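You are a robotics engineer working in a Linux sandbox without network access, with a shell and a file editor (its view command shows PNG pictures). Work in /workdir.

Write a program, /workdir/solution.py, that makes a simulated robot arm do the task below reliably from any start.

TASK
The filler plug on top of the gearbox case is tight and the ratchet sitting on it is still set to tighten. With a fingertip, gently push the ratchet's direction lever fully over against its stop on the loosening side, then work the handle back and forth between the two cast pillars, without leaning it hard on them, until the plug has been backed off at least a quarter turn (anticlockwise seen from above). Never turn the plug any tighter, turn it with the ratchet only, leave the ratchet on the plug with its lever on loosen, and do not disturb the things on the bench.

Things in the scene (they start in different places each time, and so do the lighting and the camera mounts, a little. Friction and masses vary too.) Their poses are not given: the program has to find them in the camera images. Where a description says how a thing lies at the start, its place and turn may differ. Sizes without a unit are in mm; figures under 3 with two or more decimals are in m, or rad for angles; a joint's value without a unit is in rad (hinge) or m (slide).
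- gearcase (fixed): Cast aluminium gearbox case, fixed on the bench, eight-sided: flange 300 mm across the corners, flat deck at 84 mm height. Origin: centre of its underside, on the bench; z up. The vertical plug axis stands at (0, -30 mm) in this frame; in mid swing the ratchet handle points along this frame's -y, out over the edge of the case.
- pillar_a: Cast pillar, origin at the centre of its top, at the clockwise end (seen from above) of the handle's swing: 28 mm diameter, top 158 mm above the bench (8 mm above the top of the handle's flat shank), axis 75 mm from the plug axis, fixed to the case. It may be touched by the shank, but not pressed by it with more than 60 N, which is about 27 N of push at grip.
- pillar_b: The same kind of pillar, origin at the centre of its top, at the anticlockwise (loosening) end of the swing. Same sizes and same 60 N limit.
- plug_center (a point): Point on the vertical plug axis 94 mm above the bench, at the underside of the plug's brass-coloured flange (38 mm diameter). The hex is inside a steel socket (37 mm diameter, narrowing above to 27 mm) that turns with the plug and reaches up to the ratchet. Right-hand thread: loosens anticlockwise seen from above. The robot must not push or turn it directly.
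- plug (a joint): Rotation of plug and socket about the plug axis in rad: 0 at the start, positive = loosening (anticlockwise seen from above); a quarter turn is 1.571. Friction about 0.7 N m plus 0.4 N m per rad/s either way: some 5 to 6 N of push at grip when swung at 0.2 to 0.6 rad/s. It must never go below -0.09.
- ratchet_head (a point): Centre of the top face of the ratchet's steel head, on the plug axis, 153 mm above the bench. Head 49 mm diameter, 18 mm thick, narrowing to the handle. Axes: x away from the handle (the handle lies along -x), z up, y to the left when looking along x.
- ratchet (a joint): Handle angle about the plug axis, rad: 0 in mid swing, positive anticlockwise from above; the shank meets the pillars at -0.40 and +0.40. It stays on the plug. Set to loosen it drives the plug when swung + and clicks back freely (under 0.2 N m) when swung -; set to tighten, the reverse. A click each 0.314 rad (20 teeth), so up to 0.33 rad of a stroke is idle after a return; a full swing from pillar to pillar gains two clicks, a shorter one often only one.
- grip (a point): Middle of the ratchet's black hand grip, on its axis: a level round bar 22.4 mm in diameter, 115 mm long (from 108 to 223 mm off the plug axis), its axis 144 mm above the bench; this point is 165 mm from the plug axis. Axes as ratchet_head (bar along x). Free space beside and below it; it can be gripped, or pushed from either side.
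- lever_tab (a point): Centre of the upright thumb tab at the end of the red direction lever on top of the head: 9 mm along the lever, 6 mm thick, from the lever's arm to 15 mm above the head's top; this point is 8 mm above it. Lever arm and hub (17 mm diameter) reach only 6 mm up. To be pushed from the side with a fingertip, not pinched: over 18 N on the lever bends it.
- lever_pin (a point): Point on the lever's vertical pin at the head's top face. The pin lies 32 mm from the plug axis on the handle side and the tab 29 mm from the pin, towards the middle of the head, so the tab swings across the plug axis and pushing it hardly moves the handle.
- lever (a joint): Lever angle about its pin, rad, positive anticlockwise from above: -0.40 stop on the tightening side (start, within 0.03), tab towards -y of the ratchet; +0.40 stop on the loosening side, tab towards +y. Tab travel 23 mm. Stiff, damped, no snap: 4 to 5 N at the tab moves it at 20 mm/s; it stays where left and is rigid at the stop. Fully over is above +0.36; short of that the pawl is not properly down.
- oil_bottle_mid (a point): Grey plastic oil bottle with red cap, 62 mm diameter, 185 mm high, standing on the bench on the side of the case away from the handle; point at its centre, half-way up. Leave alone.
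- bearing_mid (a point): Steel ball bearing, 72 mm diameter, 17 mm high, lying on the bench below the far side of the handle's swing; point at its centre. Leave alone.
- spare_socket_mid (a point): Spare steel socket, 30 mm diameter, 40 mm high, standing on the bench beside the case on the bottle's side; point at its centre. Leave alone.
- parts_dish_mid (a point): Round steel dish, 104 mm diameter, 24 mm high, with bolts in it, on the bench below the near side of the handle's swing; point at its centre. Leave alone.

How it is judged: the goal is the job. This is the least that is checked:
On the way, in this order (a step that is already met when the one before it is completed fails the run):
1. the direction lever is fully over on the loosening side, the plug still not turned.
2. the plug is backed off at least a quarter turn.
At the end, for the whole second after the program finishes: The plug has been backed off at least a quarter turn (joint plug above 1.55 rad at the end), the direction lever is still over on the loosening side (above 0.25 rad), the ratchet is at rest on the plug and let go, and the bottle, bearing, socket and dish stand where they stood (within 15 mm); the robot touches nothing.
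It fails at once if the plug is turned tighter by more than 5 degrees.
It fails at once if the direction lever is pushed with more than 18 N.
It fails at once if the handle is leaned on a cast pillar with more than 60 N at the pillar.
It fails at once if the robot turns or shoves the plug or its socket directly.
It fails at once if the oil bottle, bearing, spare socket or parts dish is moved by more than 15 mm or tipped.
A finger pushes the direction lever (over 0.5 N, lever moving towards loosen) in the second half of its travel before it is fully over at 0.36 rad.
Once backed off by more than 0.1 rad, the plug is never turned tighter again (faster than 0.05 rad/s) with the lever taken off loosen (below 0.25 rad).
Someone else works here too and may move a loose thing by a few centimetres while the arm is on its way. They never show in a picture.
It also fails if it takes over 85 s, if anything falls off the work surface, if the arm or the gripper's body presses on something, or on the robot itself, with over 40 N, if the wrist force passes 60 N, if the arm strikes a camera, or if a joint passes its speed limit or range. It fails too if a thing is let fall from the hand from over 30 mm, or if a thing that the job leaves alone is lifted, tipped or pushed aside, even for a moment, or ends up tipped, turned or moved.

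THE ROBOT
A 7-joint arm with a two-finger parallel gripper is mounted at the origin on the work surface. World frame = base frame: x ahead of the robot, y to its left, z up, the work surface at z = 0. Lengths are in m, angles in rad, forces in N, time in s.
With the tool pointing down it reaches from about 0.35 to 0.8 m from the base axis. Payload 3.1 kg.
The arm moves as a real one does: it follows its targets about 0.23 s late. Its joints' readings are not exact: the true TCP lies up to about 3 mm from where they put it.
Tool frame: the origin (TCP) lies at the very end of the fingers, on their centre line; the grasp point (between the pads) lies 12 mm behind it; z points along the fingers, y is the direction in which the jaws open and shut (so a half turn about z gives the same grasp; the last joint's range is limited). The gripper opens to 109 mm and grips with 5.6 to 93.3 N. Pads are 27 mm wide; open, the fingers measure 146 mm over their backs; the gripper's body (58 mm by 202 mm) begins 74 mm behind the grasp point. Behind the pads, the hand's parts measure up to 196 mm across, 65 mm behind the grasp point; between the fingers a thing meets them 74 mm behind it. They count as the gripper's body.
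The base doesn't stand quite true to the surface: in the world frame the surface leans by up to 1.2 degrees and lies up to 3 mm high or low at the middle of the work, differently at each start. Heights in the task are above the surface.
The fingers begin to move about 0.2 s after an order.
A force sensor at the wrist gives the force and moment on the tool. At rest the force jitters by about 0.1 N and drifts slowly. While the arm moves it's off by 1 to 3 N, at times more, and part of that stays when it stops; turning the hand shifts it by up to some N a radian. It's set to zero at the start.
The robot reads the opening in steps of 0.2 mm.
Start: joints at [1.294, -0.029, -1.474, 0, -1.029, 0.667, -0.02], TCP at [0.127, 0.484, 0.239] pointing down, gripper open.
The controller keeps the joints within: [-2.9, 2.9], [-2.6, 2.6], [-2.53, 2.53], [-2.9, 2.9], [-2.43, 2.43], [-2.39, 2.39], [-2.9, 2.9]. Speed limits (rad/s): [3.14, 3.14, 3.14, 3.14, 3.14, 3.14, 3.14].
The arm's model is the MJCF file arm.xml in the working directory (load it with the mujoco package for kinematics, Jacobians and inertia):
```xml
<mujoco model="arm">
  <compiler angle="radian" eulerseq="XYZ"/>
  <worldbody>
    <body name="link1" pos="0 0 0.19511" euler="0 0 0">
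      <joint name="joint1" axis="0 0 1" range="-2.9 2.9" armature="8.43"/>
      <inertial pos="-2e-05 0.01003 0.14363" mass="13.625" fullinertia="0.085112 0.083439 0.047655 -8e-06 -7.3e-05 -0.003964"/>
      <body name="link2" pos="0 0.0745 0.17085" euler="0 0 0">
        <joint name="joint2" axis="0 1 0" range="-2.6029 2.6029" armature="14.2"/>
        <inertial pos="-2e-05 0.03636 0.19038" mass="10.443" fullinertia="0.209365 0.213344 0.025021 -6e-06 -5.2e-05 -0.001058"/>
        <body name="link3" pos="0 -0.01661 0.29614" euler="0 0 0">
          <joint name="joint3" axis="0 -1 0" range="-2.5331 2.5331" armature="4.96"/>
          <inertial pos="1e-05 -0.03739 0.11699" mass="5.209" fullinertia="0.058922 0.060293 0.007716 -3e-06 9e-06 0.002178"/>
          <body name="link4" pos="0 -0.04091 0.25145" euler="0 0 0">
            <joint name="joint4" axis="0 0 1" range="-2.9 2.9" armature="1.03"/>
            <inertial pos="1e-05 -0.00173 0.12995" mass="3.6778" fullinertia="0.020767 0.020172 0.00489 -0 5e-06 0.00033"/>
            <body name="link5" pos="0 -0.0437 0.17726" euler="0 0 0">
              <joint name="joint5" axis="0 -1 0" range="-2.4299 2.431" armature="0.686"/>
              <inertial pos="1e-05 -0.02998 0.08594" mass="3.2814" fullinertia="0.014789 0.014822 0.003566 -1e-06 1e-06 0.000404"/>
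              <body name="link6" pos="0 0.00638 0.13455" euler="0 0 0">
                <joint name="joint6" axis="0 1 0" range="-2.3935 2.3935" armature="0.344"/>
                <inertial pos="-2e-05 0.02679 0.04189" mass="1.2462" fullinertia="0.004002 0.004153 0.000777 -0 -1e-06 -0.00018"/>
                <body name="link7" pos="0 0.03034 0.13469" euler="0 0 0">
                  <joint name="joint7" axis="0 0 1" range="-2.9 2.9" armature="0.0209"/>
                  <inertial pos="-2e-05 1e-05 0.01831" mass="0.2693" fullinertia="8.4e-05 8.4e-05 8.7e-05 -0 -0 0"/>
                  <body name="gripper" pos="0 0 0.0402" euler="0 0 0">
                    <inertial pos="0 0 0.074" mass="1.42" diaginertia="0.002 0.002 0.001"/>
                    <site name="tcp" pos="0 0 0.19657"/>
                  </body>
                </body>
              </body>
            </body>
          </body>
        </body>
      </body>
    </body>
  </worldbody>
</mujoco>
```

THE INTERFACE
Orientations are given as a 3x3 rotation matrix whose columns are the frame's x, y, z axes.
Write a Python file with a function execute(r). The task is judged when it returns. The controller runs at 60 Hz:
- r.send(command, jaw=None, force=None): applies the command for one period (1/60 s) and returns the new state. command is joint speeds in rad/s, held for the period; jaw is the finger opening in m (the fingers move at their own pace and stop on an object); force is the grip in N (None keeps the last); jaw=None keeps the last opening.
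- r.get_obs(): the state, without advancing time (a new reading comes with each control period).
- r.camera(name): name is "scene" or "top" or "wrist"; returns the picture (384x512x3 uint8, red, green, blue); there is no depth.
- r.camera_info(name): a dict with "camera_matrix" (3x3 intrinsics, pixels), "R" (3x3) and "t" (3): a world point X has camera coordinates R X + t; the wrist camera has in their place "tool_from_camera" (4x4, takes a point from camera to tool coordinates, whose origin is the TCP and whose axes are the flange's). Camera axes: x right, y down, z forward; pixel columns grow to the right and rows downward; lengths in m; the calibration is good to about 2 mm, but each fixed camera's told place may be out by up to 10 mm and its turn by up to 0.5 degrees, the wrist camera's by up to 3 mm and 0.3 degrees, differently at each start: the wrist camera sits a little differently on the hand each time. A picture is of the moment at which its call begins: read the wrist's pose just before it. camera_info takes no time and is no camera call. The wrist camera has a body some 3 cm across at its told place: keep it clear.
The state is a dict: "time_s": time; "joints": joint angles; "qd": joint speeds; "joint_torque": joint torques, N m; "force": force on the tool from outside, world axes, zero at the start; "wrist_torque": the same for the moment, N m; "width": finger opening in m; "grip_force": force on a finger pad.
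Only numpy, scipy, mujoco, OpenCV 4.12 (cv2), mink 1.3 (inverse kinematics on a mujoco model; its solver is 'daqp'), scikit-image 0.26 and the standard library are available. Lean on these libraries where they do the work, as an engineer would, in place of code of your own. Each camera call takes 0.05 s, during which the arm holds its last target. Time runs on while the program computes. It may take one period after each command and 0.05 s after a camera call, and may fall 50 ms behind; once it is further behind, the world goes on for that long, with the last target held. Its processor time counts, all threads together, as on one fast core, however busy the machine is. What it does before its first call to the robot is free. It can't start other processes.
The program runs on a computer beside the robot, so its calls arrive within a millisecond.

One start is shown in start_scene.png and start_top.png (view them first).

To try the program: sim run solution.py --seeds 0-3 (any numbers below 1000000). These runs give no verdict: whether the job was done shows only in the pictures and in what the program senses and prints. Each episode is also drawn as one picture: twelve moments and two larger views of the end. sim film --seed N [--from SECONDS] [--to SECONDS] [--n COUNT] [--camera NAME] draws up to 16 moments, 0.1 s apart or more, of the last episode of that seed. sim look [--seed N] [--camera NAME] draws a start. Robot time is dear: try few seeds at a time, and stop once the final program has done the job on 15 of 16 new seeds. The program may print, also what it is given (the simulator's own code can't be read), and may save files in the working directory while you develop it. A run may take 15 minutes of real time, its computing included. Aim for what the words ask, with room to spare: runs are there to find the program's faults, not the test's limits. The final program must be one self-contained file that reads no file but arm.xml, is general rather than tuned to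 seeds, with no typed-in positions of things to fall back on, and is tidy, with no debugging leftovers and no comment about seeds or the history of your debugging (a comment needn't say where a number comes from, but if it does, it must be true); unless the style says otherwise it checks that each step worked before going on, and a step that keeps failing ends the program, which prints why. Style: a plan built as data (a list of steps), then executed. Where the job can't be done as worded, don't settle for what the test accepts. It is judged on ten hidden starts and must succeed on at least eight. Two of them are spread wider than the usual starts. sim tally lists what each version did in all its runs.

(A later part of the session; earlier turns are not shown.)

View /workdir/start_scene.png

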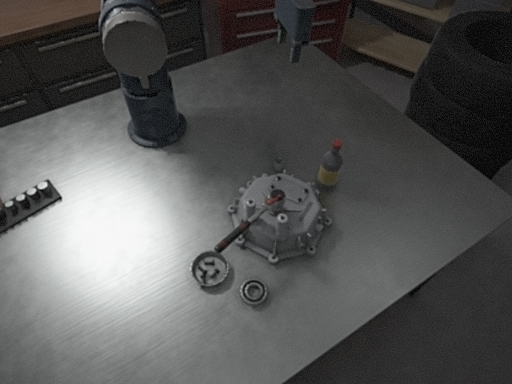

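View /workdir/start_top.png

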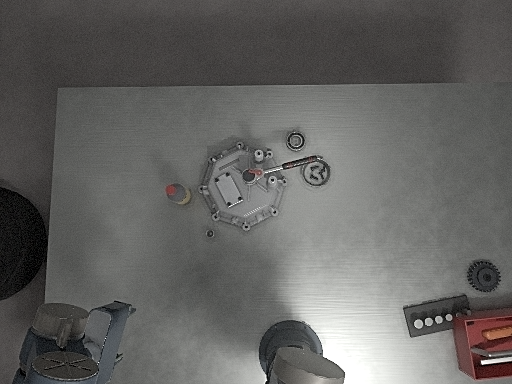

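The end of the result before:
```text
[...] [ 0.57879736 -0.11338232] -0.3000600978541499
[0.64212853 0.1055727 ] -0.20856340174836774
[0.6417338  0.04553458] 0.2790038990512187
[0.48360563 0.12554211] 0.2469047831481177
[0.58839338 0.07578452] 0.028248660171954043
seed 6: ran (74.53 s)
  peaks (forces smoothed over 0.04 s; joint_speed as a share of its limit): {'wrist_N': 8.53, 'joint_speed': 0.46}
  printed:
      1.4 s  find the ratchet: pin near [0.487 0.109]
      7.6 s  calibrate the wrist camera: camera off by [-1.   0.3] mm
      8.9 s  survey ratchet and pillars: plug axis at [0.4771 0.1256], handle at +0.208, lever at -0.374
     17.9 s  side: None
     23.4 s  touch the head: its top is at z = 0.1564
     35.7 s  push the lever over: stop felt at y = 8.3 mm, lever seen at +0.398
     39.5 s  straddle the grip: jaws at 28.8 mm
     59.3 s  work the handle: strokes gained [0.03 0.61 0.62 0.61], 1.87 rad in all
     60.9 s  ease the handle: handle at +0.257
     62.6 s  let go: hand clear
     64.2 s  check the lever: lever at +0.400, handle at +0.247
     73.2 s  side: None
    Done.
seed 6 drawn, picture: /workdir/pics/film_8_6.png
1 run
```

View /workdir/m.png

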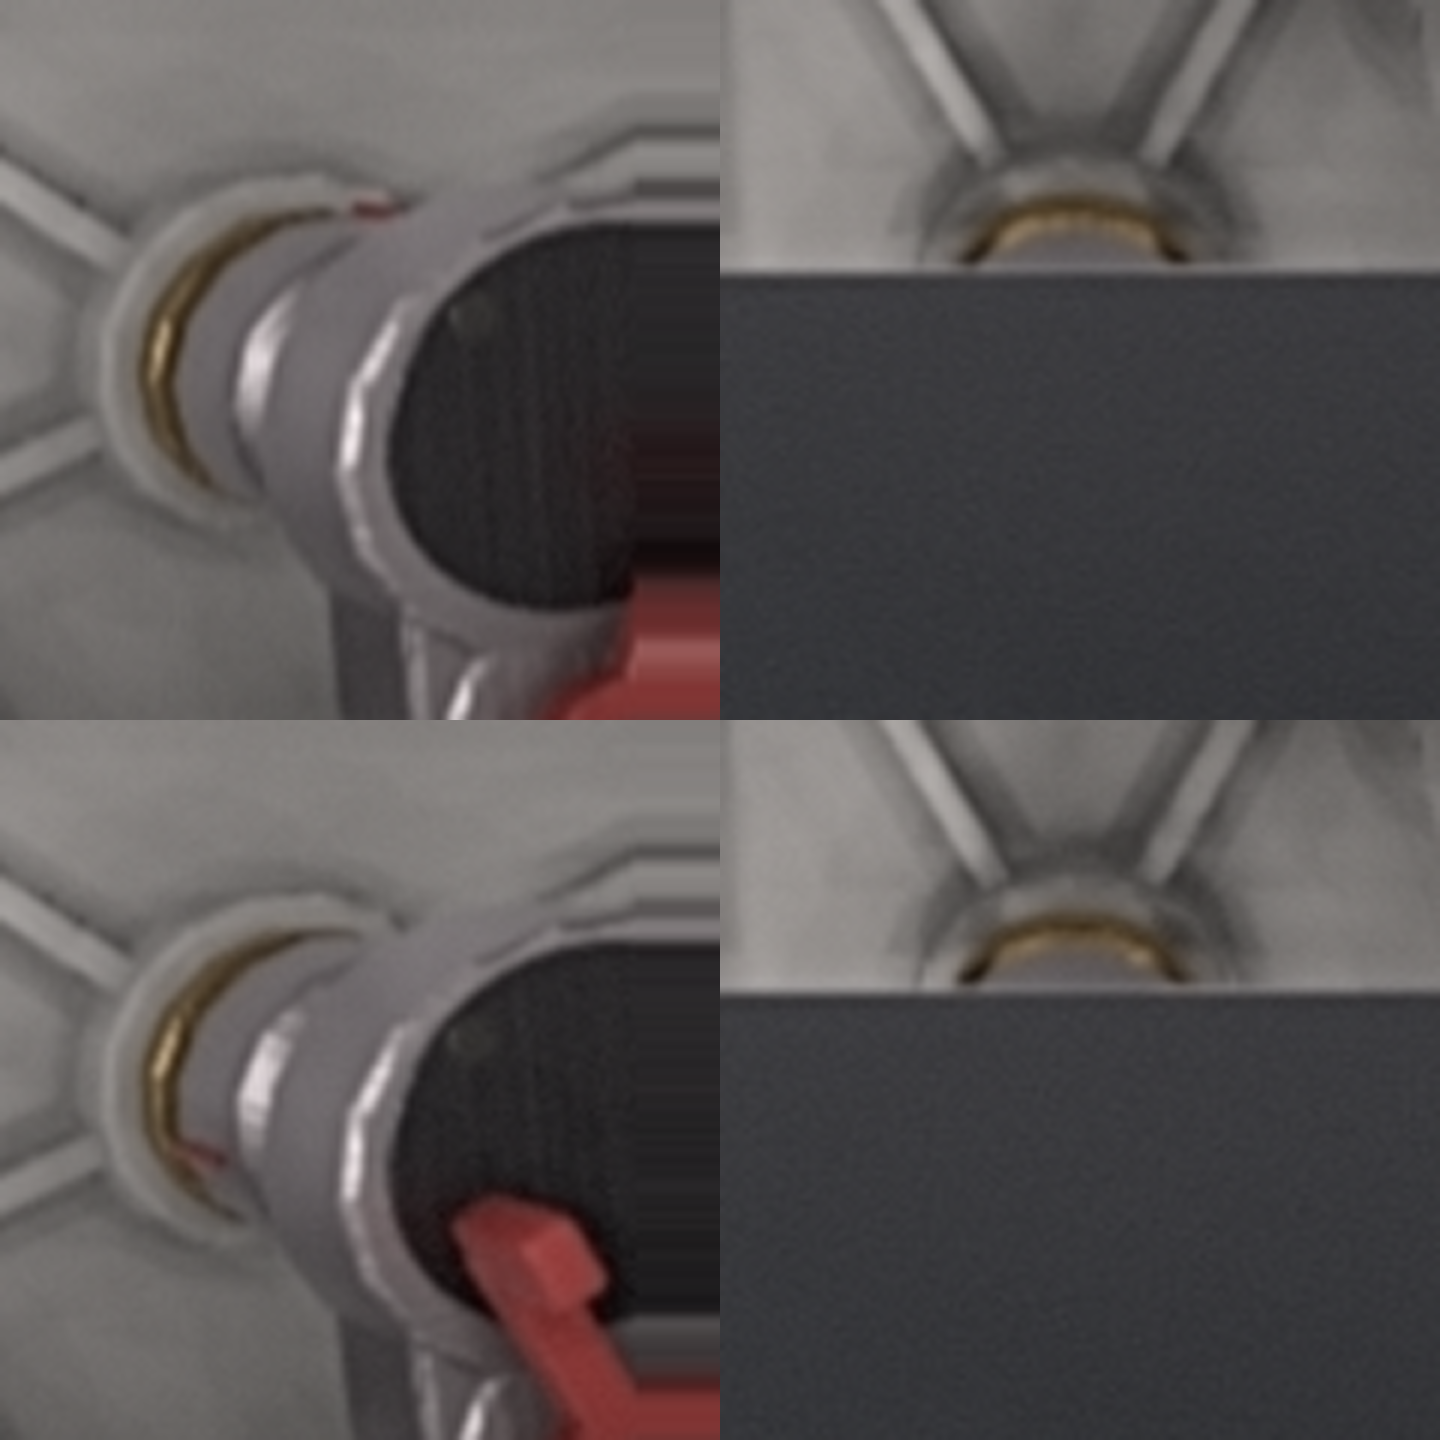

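```bash
cd /workdir; python - <<'E'
import glob,pickle,numpy as np
from scipy.ndimage import median_filter as mf
for f in glob.glob('/workdir/d/run*'):
    L=pickle.load(open(f,'rb'));A=np.array(L['log']);F=np.linalg.norm(mf(A[:,9:12],(5,1)),axis=1)
    print([round(F[(A[:,0]>m[1])&(A[:,0]<=m[2])].max(),1).item() for m in L['marks']])
E
sed -n 1,66p solution.py; sed -n '/^@dataclass/,/^def swing/p' solution.py; awk 'length>110' solution.py
```

```bash
cd /workdir; sim run solution.py --seeds 1000-1007 | tee o1.txt | grep -v -e "find the" -e "let go" -e "ease the" -e straddle -e drawn
```

```text
[1.5, 3.9, 0.6, 6.2, 8.7, 1.9, 8.1, 6.2, 1.6, 2.4]
[2.1, 3.2, 0.5, 4.0, 8.3, 2.3, 8.1, 6.1, 2.0, 2.5]
[2.4, 3.2, 0.8, 4.0, 8.3, 2.6, 8.0, 6.5, 2.4, 2.2]
[2.8, 3.0, 0.7, 6.6, 8.9, 2.2, 8.5, 5.2, 2.5, 2.4]
[1.4, 2.9, 0.5, 5.6, 9.2, 1.6, 7.7, 5.7, 1.9]
"""Set a ratchet to loosen with a fingertip, then ratchet the filler plug off a quarter turn.

The top camera finds the ratchet roughly; the wrist camera, held straight above the lever's
pin, measures ratchet, lever and pillars; a light touch on the head gives its height. The shut
fingers push the lever to its stop. The jaws then stand loosely astride the grip and swing it
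from pillar to pillar, and the force on the pads tells how much of each stroke drove the plug.
The steps are listed in PLAN at the end of the file.

"Ratchet frame": origin on the plug axis, x away from the handle, z up. Units: m, rad, N, s.
"""
from collections import deque, namedtuple
from dataclasses import dataclass

import cv2
import mink
import mujoco
import numpy as np
from scipy import ndimage
from scipy.optimize import least_squares
from scipy.special import expit

# The ratchet and the case. Radii are from the plug axis, heights from the bench.
HEAD_HEIGHT = 0.153
LEVER_HEIGHT = HEAD_HEIGHT + 0.006
PIN_RADIUS = 0.032
GRIP_RADIUS = 0.165
GRIP_HEIGHT = 0.144
GRIP_DIAMETER = 0.0224
RING_RADII = (0.133, 0.200)        # the two pairs of red rings on the grip
PILLAR_RADIUS = 0.075
PILLAR_BEARING = 0.682             # of each pillar's axis from mid swing
TAB_FACE_ON_TIGHTEN = -0.0158      # ratchet y of the tab's pushed corner at either stop
TAB_FACE_ON_LOOSEN = 0.0068
LEVER_OVER = 0.36
PAWL_SPRING = 0.07                 # loaded travel per stroke that bends the pawl, not turns the plug
QUARTER_TURN = np.pi / 2

# The robot.
DT = 1 / 60
REACH = (0.30, 0.85)
JOINT_SPEED = 1.8
JAW_OPEN = 0.109
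FINGER_THICKNESS = 0.0175
FINGER_FORCE = 40.0

# How the job is done.
VIEW_HEIGHT = 0.28                 # of the fingertips; also clears the bottle in transit
CLEAR_HEIGHT = 0.21                # from here up the fingertips clear the ratchet and the pillars
BUMP_FORCE = 15.0                  # ends a move that should touch nothing
TOUCH_FORCE = 2.0
PUSH_HEIGHT = 0.0095               # fingertips over the head: above the arm, on the tab
LEVER_STOP_FORCE = 8.0
JAW_ASTRIDE = 0.07                 # while going down over the grip and coming off it
JAW_PLAY = 0.0025                  # between each pad and the grip
SWING = 0.39                       # each way: just short of the pillars, two clicks in all
SWING_SPEED = 0.45
PILLAR_FORCE = {+1: 10.0, -1: 6.0}  # push at the grip that ends a stroke, by its sense
DRIVE_PAD_FORCE = 1.2              # between the pad's readings on an idle and a driving stroke
TURN_WANTED = QUARTER_TURN + 0.25
LAST_STROKE_TIME = 72.0            # leaves time for one more stroke and for letting go


class StepFailed(Exception):
    """A step did not have the effect it should."""


@dataclass
class Job:
    """What is known so far. Bearings are in the world frame."""
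    arm: Arm
    camera_place: np.ndarray       # of the wrist camera in the tool frame, x and y
    camera_error: np.ndarray       # what is to be added to the place it is told to have
    pin: np.ndarray = None
    handle: float = None           # bearing of the handle from the plug axis
    mid_swing: float = None
    lever: float = None
    head_z: float = None

    @property
    def axis(self):
        return self.pin - PIN_RADIUS * unit(self.handle)

    def on_head(self, x, y, z):
        """Tool pose at a point of the ratchet frame, z from the head's top, jaws across the handle."""
        return [*(self.axis - turned((x, y), self.handle)), self.head_z + z, self.handle]


def tool_axes(yaw):
    """The down-pointing tool's x and y axes in the world's plan, as columns."""
    return np.column_stack([unit(yaw), unit(yaw - np.pi / 2)])


def view_from_above_pin(job, yaw):
    """Put the wrist camera straight above the pin, where heights hardly shift the bearings seen."""
    arm = job.arm
    if arm.target[2] < CLEAR_HEIGHT - 0.005:
        arm.rise(CLEAR_HEIGHT)
    arm.jaw = JAW_OPEN
    place = job.pin - tool_axes(yaw) @ (job.camera_place + job.camera_error)
    arm.move([*place, VIEW_HEIGHT, yaw], speed=0.25, settle=0.7)
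    info = arm.robot.camera_info("wrist")
    mount = np.array(info["tool_from_camera"])
    mount[:2, 3] += job.camera_error
    projection = info["camera_matrix"] @ np.linalg.inv(arm.tool_frame() @ mount)[:3]
    picture = np.mean([arm.robot.camera("wrist") for _ in range(2)], axis=0, dtype=np.float32)
    return PlanView(picture, projection, job.pin, 0.16, 0.0005)


def measure_ratchet(job):
    view = view_from_above_pin(job, job.handle)
    job.pin, lever_bearing = fit_lever(view, job.pin)
    job.handle = fit_handle(view, job.pin, job.handle)
    job.lever = wrap(lever_bearing - job.handle - np.pi)
    require(abs(job.lever) < 0.5, "the lever is seen outside its travel")
    return view


def find_ratchet(job):
    arm = job.arm
    arm.rise(VIEW_HEIGHT, settle=0.6)
    arm.zero_tracking_error()
    reasons = []
    for name in ("top", "scene"):
        info = arm.robot.camera_info(name)
        projection = info["camera_matrix"] @ np.column_stack([info["R"], info["t"]])
        try:
            job.pin, job.handle = spot_ratchet(arm.robot.camera(name), projection)
        except StepFailed as failure:
            reasons.append(f"{name} camera: {failure}")
        else:
            return f"pin near {job.pin.round(3)}"
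    raise StepFailed("; ".join(reasons))


def calibrate_wrist_camera(job):
    """See the pin with the hand turned two ways: the disagreement is the camera's misplacement."""
    yaws = (job.handle - np.pi / 2, job.handle)
    pins = []
    for yaw in yaws:
        job.pin, _ = fit_lever(view_from_above_pin(job, yaw), job.pin)
        pins.append(job.pin)
    first, second = (tool_axes(yaw) for yaw in yaws)
    error = np.linalg.solve(first - second, pins[1] - pins[0])
    require(np.linalg.norm(error) < 0.01, "the two views of the pin disagree")
    job.camera_error = job.camera_error + error
    job.pin = pins[1] + second @ error
    return f"camera off by {(1000 * job.camera_error).round(1)} mm"


def survey(job):
    view = measure_ratchet(job)
    job.mid_swing = fit_pillars(view, job.axis, job.handle)
    return (f"plug axis at {job.axis.round(4)}, handle at {wrap(job.handle - job.mid_swing):+.3f}, "
            f"lever at {job.lever:+.3f}")


def touch_head(job):
    """Feel for the top of the head, on the part away from the lever."""
    arm = job.arm
    job.head_z = HEAD_HEIGHT
    arm.jaw = 0.0
    arm.move(job.on_head(0.018, 0.012, 0.030), settle=0.0)
    arm.set_jaw(0.0)
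    arm.move(job.on_head(0.018, 0.012, 0.011))
    arm.zero_force()
    touched = arm.press(job.on_head(0.018, 0.012, -0.011), speed=0.004, limit=TOUCH_FORCE)
    job.head_z = arm.pose()[2]
    arm.rise(job.head_z + 0.024)
    require(touched, "the head was not felt")
    return f"its top is at z = {job.head_z:.4f}"


def push_lever(job):
    """Push the tab over with the back of the shut fingers until the stop is felt, then look."""
    arm = job.arm

    def finger_at(face_y, height=PUSH_HEIGHT):
        return job.on_head(-0.002, face_y - FINGER_THICKNESS, height)

    start = TAB_FACE_ON_TIGHTEN - 0.006
    arm.jaw = 0.0
    arm.move(finger_at(start, 0.024), settle=0.2)
    arm.set_jaw(0.0)
    arm.move(finger_at(start), speed=0.03, bump=LEVER_STOP_FORCE)
    arm.zero_force()
    stopped = (arm.press(finger_at(TAB_FACE_ON_LOOSEN - 0.004), speed=0.010, limit=LEVER_STOP_FORCE)
               or arm.press(finger_at(TAB_FACE_ON_LOOSEN + 0.006), speed=0.003, limit=LEVER_STOP_FORCE))
    face_y = (arm.pose()[:2] - job.axis) @ unit(job.handle - np.pi / 2) + FINGER_THICKNESS
    arm.move(finger_at(face_y - 0.008), settle=0.2, bump=2 * BUMP_FORCE)
    measure_ratchet(job)
    require(stopped, "the lever's stop was not felt")
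    require(job.lever > LEVER_OVER, f"the lever is only at {job.lever:+.3f}")
    return f"stop felt at y = {1000 * face_y:.1f} mm, lever seen at {job.lever:+.3f}"


def on_grip(job, axis, handle, lift=0.0):
    """Tool pose with the grip between the pads, the handle having the given bearing."""
    height = job.head_z - HEAD_HEIGHT + GRIP_HEIGHT - 0.014
    return [*(axis + GRIP_RADIUS * unit(handle)), height + lift, handle]


def straddle_grip(job):
    arm = job.arm
    arm.jaw = JAW_ASTRIDE
    arm.move(on_grip(job, job.axis, job.handle, lift=0.05), settle=0.1)
    arm.move(on_grip(job, job.axis, job.handle), speed=0.08)
    arm.zero_force()
    arm.set_jaw(GRIP_DIAMETER + 2 * JAW_PLAY)
    return f"jaws at {1000 * arm.state['width']:.1f} mm"


def swing(job, goal):
```

```text
seed 1000: ran (59.05 s)
  peaks (forces smoothed over 0.04 s; joint_speed as a share of its limit): {'wrist_N': 8.68, 'joint_speed': 0.46}
  printed:
      8.0 s  calibrate the wrist camera: camera off by [ 0.2 -0.5] mm
      9.3 s  survey ratchet and pillars: plug axis at [0.5341 0.0375], handle at +0.022, lever at -0.404
     16.8 s  touch the head: its top is at z = 0.1513
     28.8 s  push the lever over: stop felt at y = 7.6 mm, lever seen at +0.379
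     52.7 s  work the handle: strokes gained [0.02 0.63 0.61 0.61], 1.86 rad in all
     57.6 s  check the lever: lever at +0.387, handle at +0.252
    Done.
seed 1001: ran (60.85 s)
  peaks (forces smoothed over 0.04 s; joint_speed as a share of its limit): {'wrist_N': 8.88, 'joint_speed': 0.45}
  printed:
      8.5 s  calibrate the wrist camera: camera off by [-2.5  1.3] mm
      9.8 s  survey ratchet and pillars: plug axis at [ 0.543  -0.1153], handle at -0.190, lever at -0.391
     17.8 s  touch the head: its top is at z = 0.1497
     30.0 s  push the lever over: stop felt at y = 8.1 mm, lever seen at +0.394
     54.5 s  work the handle: strokes gained [0.34 0.61 0.62 0.62], 2.19 rad in all
     59.5 s  check the lever: lever at +0.397, handle at +0.246
    Done.
seed 1002: ran (58.68 s)
  peaks (forces smoothed over 0.04 s; joint_speed as a share of its limit): {'wrist_N': 8.61, 'joint_speed': 0.46}
  printed:
      7.8 s  calibrate the wrist camera: camera off by [-1.5 -0.3] mm
      9.1 s  survey ratchet and pillars: plug axis at [0.4948 0.0937], handle at -0.070, lever at -0.386
     16.1 s  touch the head: its top is at z = 0.1534
     28.2 s  push the lever over: stop felt at y = 7.7 mm, lever seen at +0.387
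     52.4 s  work the handle: strokes gained [0.33 0.61 0.62 0.62], 2.18 rad in all
     57.3 s  check the lever: lever at +0.389, handle at +0.247
    Done.
seed 1003: ran (59.12 s)
  peaks (forces smoothed over 0.04 s; joint_speed as a share of its limit): {'wrist_N': 8.42, 'joint_speed': 0.44}
  printed:
      8.4 s  calibrate the wrist camera: camera off by [-2.2 -0.7] mm
      9.7 s  survey ratchet and pillars: plug axis at [ 0.5559 -0.0629], handle at +0.112, lever at -0.377
     17.1 s  touch the head: its top is at z = 0.1518
     29.0 s  push the lever over: stop felt at y = 7.7 mm, lever seen at +0.385
     52.8 s  work the handle: strokes gained [0.02 0.62 0.62 0.62], 1.87 rad in all
     57.7 s  check the lever: lever at +0.388, handle at +0.249
    Done.
seed 1004: ran (59.47 s)
  peaks (forces smoothed over 0.04 s; joint_speed as a share of its limit): {'wrist_N': 8.09, 'joint_speed': 0.44}
  printed:
      8.3 s  calibrate the wrist camera: camera off by [-2.7 -0.2] mm
      9.6 s  survey ratchet and pillars: plug axis at [ 0.5832 -0.0085], handle at +0.055, lever at -0.373
     17.2 s  touch the head: its top is at z = 0.1509
     29.3 s  push the lever over: stop felt at y = 7.8 mm, lever seen at +0.393
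     53.2 s  work the handle: strokes gained [0.02 0.62 0.62 0.62], 1.87 rad in all
     58.1 s  check the lever: lever at +0.393, handle at +0.250
    Done.
seed 1005: ran (58.82 s)
  peaks (forces smoothed over 0.04 s; joint_speed as a share of its limit): {'wrist_N': 8.47, 'joint_speed': 0.44}
  printed:
      7.9 s  calibrate the wrist camera: camera off by [1.8 0.1] mm
      9.2 s  survey ratchet and pillars: plug axis at [0.5758 0.1083], handle at +0.151, lever at -0.378
     16.8 s  touch the head: its top is at z = 0.1512
     28.8 s  push the lever over: stop felt at y = 7.6 mm, lever seen at +0.392
     52.5 s  work the handle: strokes gained [0.01 0.62 0.61 0.61], 1.86 rad in all
     57.4 s  check the lever: lever at +0.393, handle at +0.247
    Done.
seed 1006: ran (59.13 s)
  peaks (forces smoothed over 0.04 s; joint_speed as a share of its limit): {'wrist_N': 9.14, 'joint_speed': 0.44}
  printed:
      8.4 s  calibrate the wrist camera: camera off by [ 1.2 -1.5] mm
      9.8 s  survey ratchet and pillars: plug axis at [0.6608 0.002 ], handle at +0.127, lever at -0.379
     16.7 s  touch the head: its top is at z = 0.1536
     29.1 s  push the lever over: stop felt at y = 8.5 mm, lever seen at +0.403
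     52.8 s  work the handle: strokes gained [0.02 0.62 0.62 0.62], 1.88 rad in all
     57.7 s  check the lever: lever at +0.406, handle at +0.243
    Done.
seed 1007: ran (58.97 s)
  peaks (forces smoothed over 0.04 s; joint_speed as a share of its limit): {'wrist_N': 8.5, 'joint_speed': 0.45}
  printed:
      8.1 s  calibrate the wrist camera: camera off by [ 1.3 -1.8] mm
      9.4 s  survey ratchet and pillars: plug axis at [0.5974 0.0245], handle at +0.042, lever at -0.370
     16.6 s  touch the head: its top is at z = 0.1524
     28.7 s  push the lever over: stop felt at y = 8.6 mm, lever seen at +0.392
     52.7 s  work the handle: strokes gained [0.01 0.63 0.61 0.61], 1.87 rad in all
     57.6 s  check the lever: lever at +0.387, handle at +0.252
    Done.
8 run
```

```bash
cd /workdir; sim run solution.py --seeds 1008-1015 | tee o2.txt | grep -v -e "find the" -e "let go" -e "ease the" -e straddle -e printed: -e calibrate; grep drawn o1.txt; sim tally solution.py
```

```text
seed 1008: ran (57.43 s)
  peaks (forces smoothed over 0.04 s; joint_speed as a share of its limit): {'wrist_N': 9.09, 'joint_speed': 0.44}
      8.9 s  survey ratchet and pillars: plug axis at [0.5146 0.2105], handle at +0.214, lever at -0.369
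     15.4 s  touch the head: its top is at z = 0.1557
     27.6 s  push the lever over: stop felt at y = 8.1 mm, lever seen at +0.397
     51.1 s  work the handle: strokes gained [0.02 0.61 0.61 0.61], 1.87 rad in all
     56.0 s  check the lever: lever at +0.396, handle at +0.250
    Done.
seed 1009: ran (58.92 s)
  peaks (forces smoothed over 0.04 s; joint_speed as a share of its limit): {'wrist_N': 8.36, 'joint_speed': 0.46}
      9.1 s  survey ratchet and pillars: plug axis at [0.4933 0.058 ], handle at +0.142, lever at -0.368
     16.5 s  touch the head: its top is at z = 0.1517
     28.8 s  push the lever over: stop felt at y = 8.7 mm, lever seen at +0.400
     52.6 s  work the handle: strokes gained [0.03 0.62 0.62 0.62], 1.87 rad in all
     57.5 s  check the lever: lever at +0.394, handle at +0.246
    Done.
seed 1010: ran (58.55 s)
  peaks (forces smoothed over 0.04 s; joint_speed as a share of its limit): {'wrist_N': 8.63, 'joint_speed': 0.44}
      9.4 s  survey ratchet and pillars: plug axis at [ 0.4969 -0.0266], handle at +0.150, lever at -0.375
     16.4 s  touch the head: its top is at z = 0.1535
     28.5 s  push the lever over: stop felt at y = 8.2 mm, lever seen at +0.400
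     52.2 s  work the handle: strokes gained [0.02 0.61 0.62 0.62], 1.86 rad in all
     57.1 s  check the lever: lever at +0.400, handle at +0.242
    Done.
seed 1011: ran (59.25 s)
  peaks (forces smoothed over 0.04 s; joint_speed as a share of its limit): {'wrist_N': 8.7, 'joint_speed': 0.46}
      9.4 s  survey ratchet and pillars: plug axis at [ 0.5371 -0.0237], handle at -0.171, lever at -0.391
     16.5 s  touch the head: its top is at z = 0.1529
     28.6 s  push the lever over: stop felt at y = 8.5 mm, lever seen at +0.391
     53.0 s  work the handle: strokes gained [0.35 0.61 0.61 0.61], 2.19 rad in all
     57.9 s  check the lever: lever at +0.394, handle at +0.252
    Done.
seed 1012: ran (58.65 s)
  peaks (forces smoothed over 0.04 s; joint_speed as a share of its limit): {'wrist_N': 8.53, 'joint_speed': 0.45}
      8.9 s  survey ratchet and pillars: plug axis at [0.5279 0.2126], handle at -0.006, lever at -0.374
     15.9 s  touch the head: its top is at z = 0.1535
     28.2 s  push the lever over: stop felt at y = 8.5 mm, lever seen at +0.393
     52.4 s  work the handle: strokes gained [0.35 0.61 0.61 0.61], 2.19 rad in all
     57.2 s  check the lever: lever at +0.394, handle at +0.249
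    Done.
seed 1013: ran (59.68 s)
  peaks (forces smoothed over 0.04 s; joint_speed as a share of its limit): {'wrist_N': 8.75, 'joint_speed': 0.44}
      9.5 s  survey ratchet and pillars: plug axis at [0.6455 0.0639], handle at +0.096, lever at -0.401
     17.5 s  touch the head: its top is at z = 0.1493
     29.5 s  push the lever over: stop felt at y = 7.6 mm, lever seen at +0.384
     53.4 s  work the handle: strokes gained [0.01 0.62 0.62 0.62], 1.87 rad in all
     58.3 s  check the lever: lever at +0.389, handle at +0.246
    Done.
seed 1014: ran (59.22 s)
  peaks (forces smoothed over 0.04 s; joint_speed as a share of its limit): {'wrist_N': 8.45, 'joint_speed': 0.45}
      9.2 s  survey ratchet and pillars: plug axis at [0.5164 0.0637], handle at +0.008, lever at -0.397
     16.9 s  touch the head: its top is at z = 0.1507
     28.9 s  push the lever over: stop felt at y = 7.4 mm, lever seen at +0.396
     52.9 s  work the handle: strokes gained [0.02 0.62 0.62 0.62], 1.86 rad in all
     57.8 s  check the lever: lever at +0.392, handle at +0.247
    Done.
seed 1015: ran (59.2 s)
  peaks (forces smoothed over 0.04 s; joint_speed as a share of its limit): {'wrist_N': 9.28, 'joint_speed': 0.46}
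      9.3 s  survey ratchet and pillars: plug axis at [0.5885 0.0315], handle at -0.214, lever at -0.381
     16.2 s  touch the head: its top is at z = 0.1542
     28.4 s  push the lever over: stop felt at y = 8.9 mm, lever seen at +0.416
     52.9 s  work the handle: strokes gained [0.34 0.61 0.62 0.61], 2.19 rad in all
     57.8 s  check the lever: lever at +0.412, handle at +0.242
    Done.
seed 1008 drawn, picture: /workdir/pics/film_24_1008.png
seed 1009 drawn, picture: /workdir/pics/film_24_1009.png
seed 1010 drawn, picture: /workdir/pics/film_24_1010.png
seed 1011 drawn, picture: /workdir/pics/film_24_1011.png
seed 1012 drawn, picture: /workdir/pics/film_24_1012.png
seed 1013 drawn, picture: /workdir/pics/film_24_1013.png
seed 1014 drawn, picture: /workdir/pics/film_24_1014.png
seed 1015 drawn, picture: /workdir/pics/film_24_1015.png
8 run
seed 1000 drawn, picture: /workdir/pics/film_16_1000.png
seed 1001 drawn, picture: /workdir/pics/film_16_1001.png
seed 1002 drawn, picture: /workdir/pics/film_16_1002.png
seed 1003 drawn, picture: /workdir/pics/film_16_1003.png
seed 1004 drawn, picture: /workdir/pics/film_16_1004.png
seed 1005 drawn, picture: /workdir/pics/film_16_1005.png
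seed 1006 drawn, picture: /workdir/pics/film_16_1006.png
seed 1007 drawn, picture: /workdir/pics/film_16_1007.png
version 1, p0.py: 1 runs, on seeds 1; peak wrist force 0 N, highest fall 0 mm, largest shift of a thing to be left alone 0 mm
version 2, p1.py: 1 runs, on seeds 1; peak wrist force 1 N, highest fall 0 mm, largest shift of a thing to be left alone 0 mm
version 3, dev.py: 1 runs, on seeds 1; peak wrist force 9 N, highest fall 0 mm, largest shift of a thing to be left alone 0 mm
version 4, dev.py: 4 runs, on seeds 9,21,25,27; peak wrist force 9 N, highest fall 0 mm, largest shift of a thing to be left alone 0 mm
version 5, dev2.py: 1 runs, on seeds 6; peak wrist force 8 N, highest fall 0 mm, largest shift of a thing to be left alone 0 mm
version 6, solution.py as it stands: 16 runs, on seeds 1000-1015; peak wrist force 9 N, highest fall 0 mm, largest shift of a thing to be left alone 0 mm
```

```bash
cd /workdir; python -c "
import cv2,numpy as np
I=[cv2.resize(cv2.imread(f'pics/film_{16 if s<1008 else 24}_{s}.png')[675:,:600],(420,315)) for s in range(1000,1016)]
cv2.imwrite('m.png',np.vstack([np.hstack(I[i:i+4]) for i in range(0,16,4)]))"; grep -c failed o1.txt o2.txt
```

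View /workdir/m.png

```text
o1.txt:0
o2.txt:0
```

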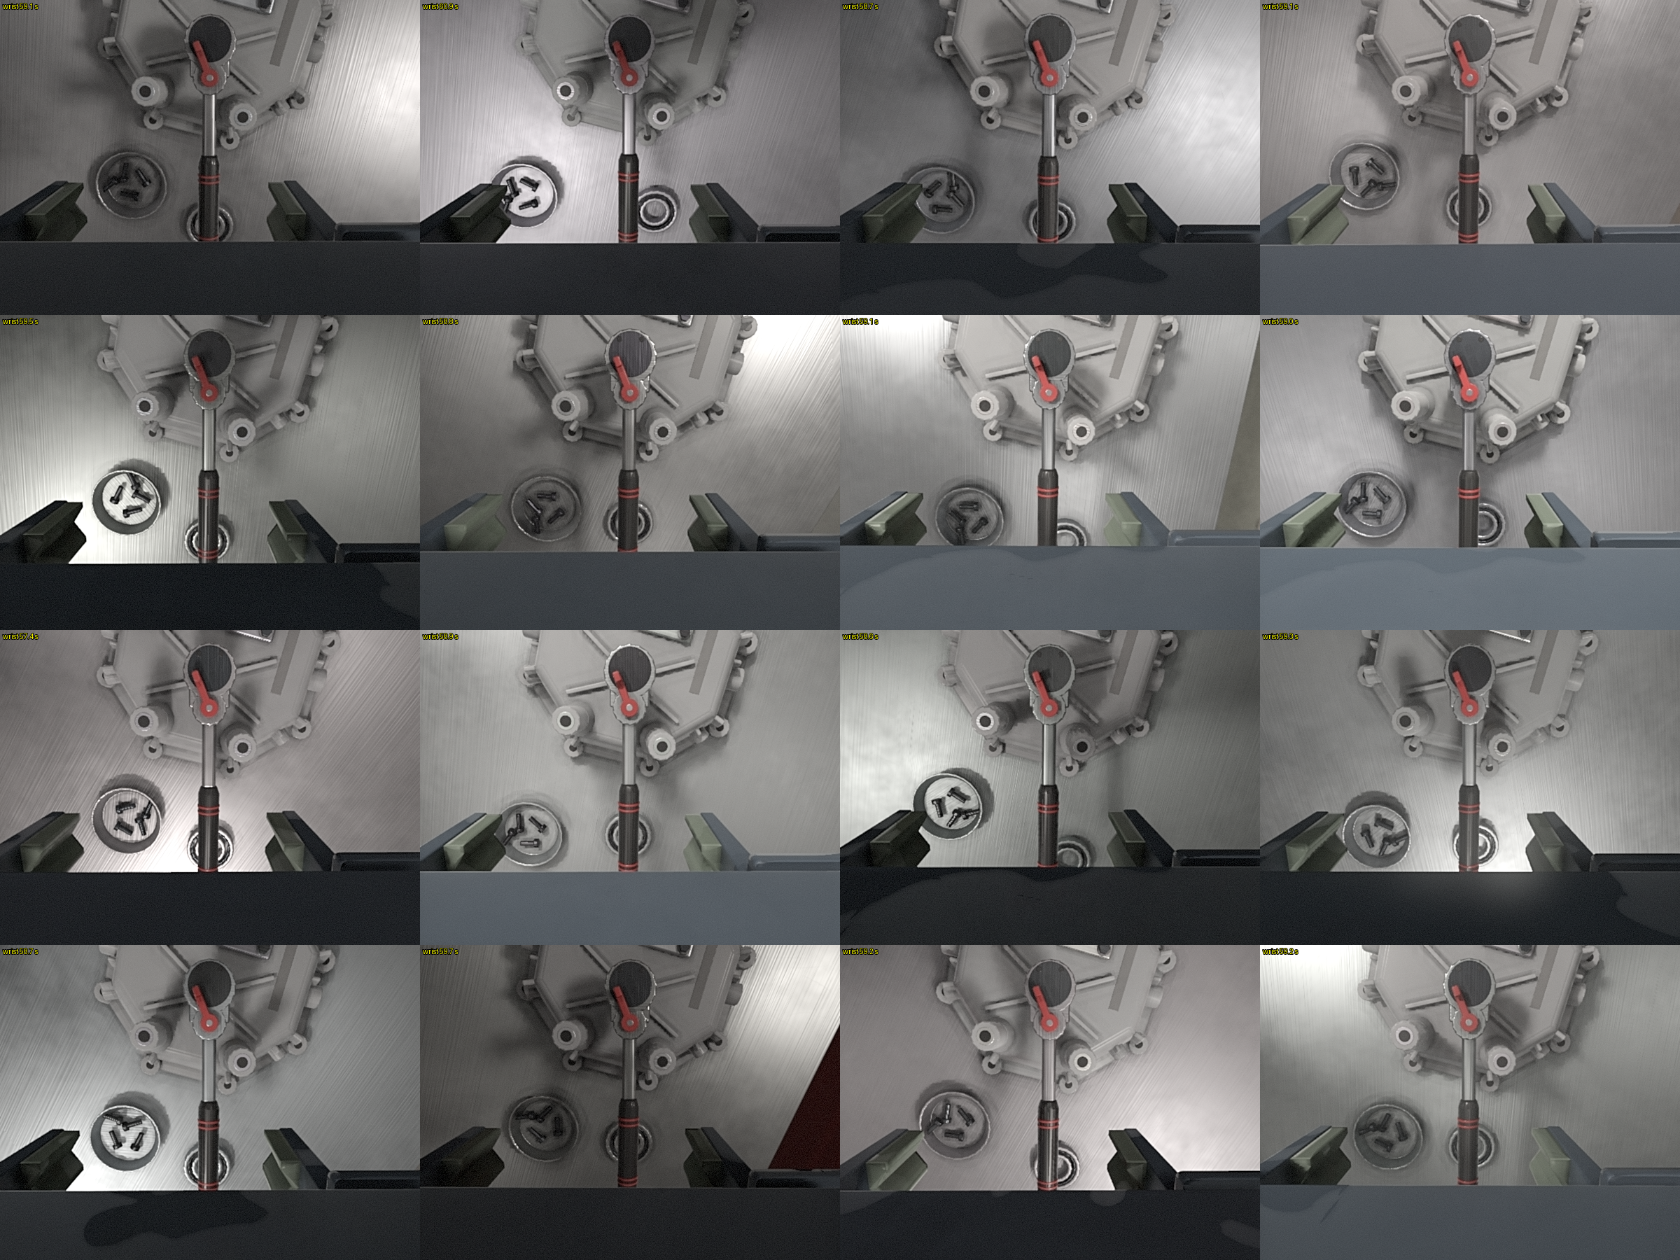

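```bash
cd /workdir; rm -rf d a.py p0.py p1.py pl.py dev.py dev2.py sdbg.py reach.py wrap.txt side.txt out.txt o1.txt o2.txt m.png m2.png __pycache__; ls; sim tally solution.py | tail -1
```

```text
arm.xml
pics
solution.py
start_scene.png
start_top.png
version 6, solution.py as it stands: 16 runs, on seeds 1000-1015; peak wrist force 9 N, highest fall 0 mm, largest shift of a thing to be left alone 0 mm
```

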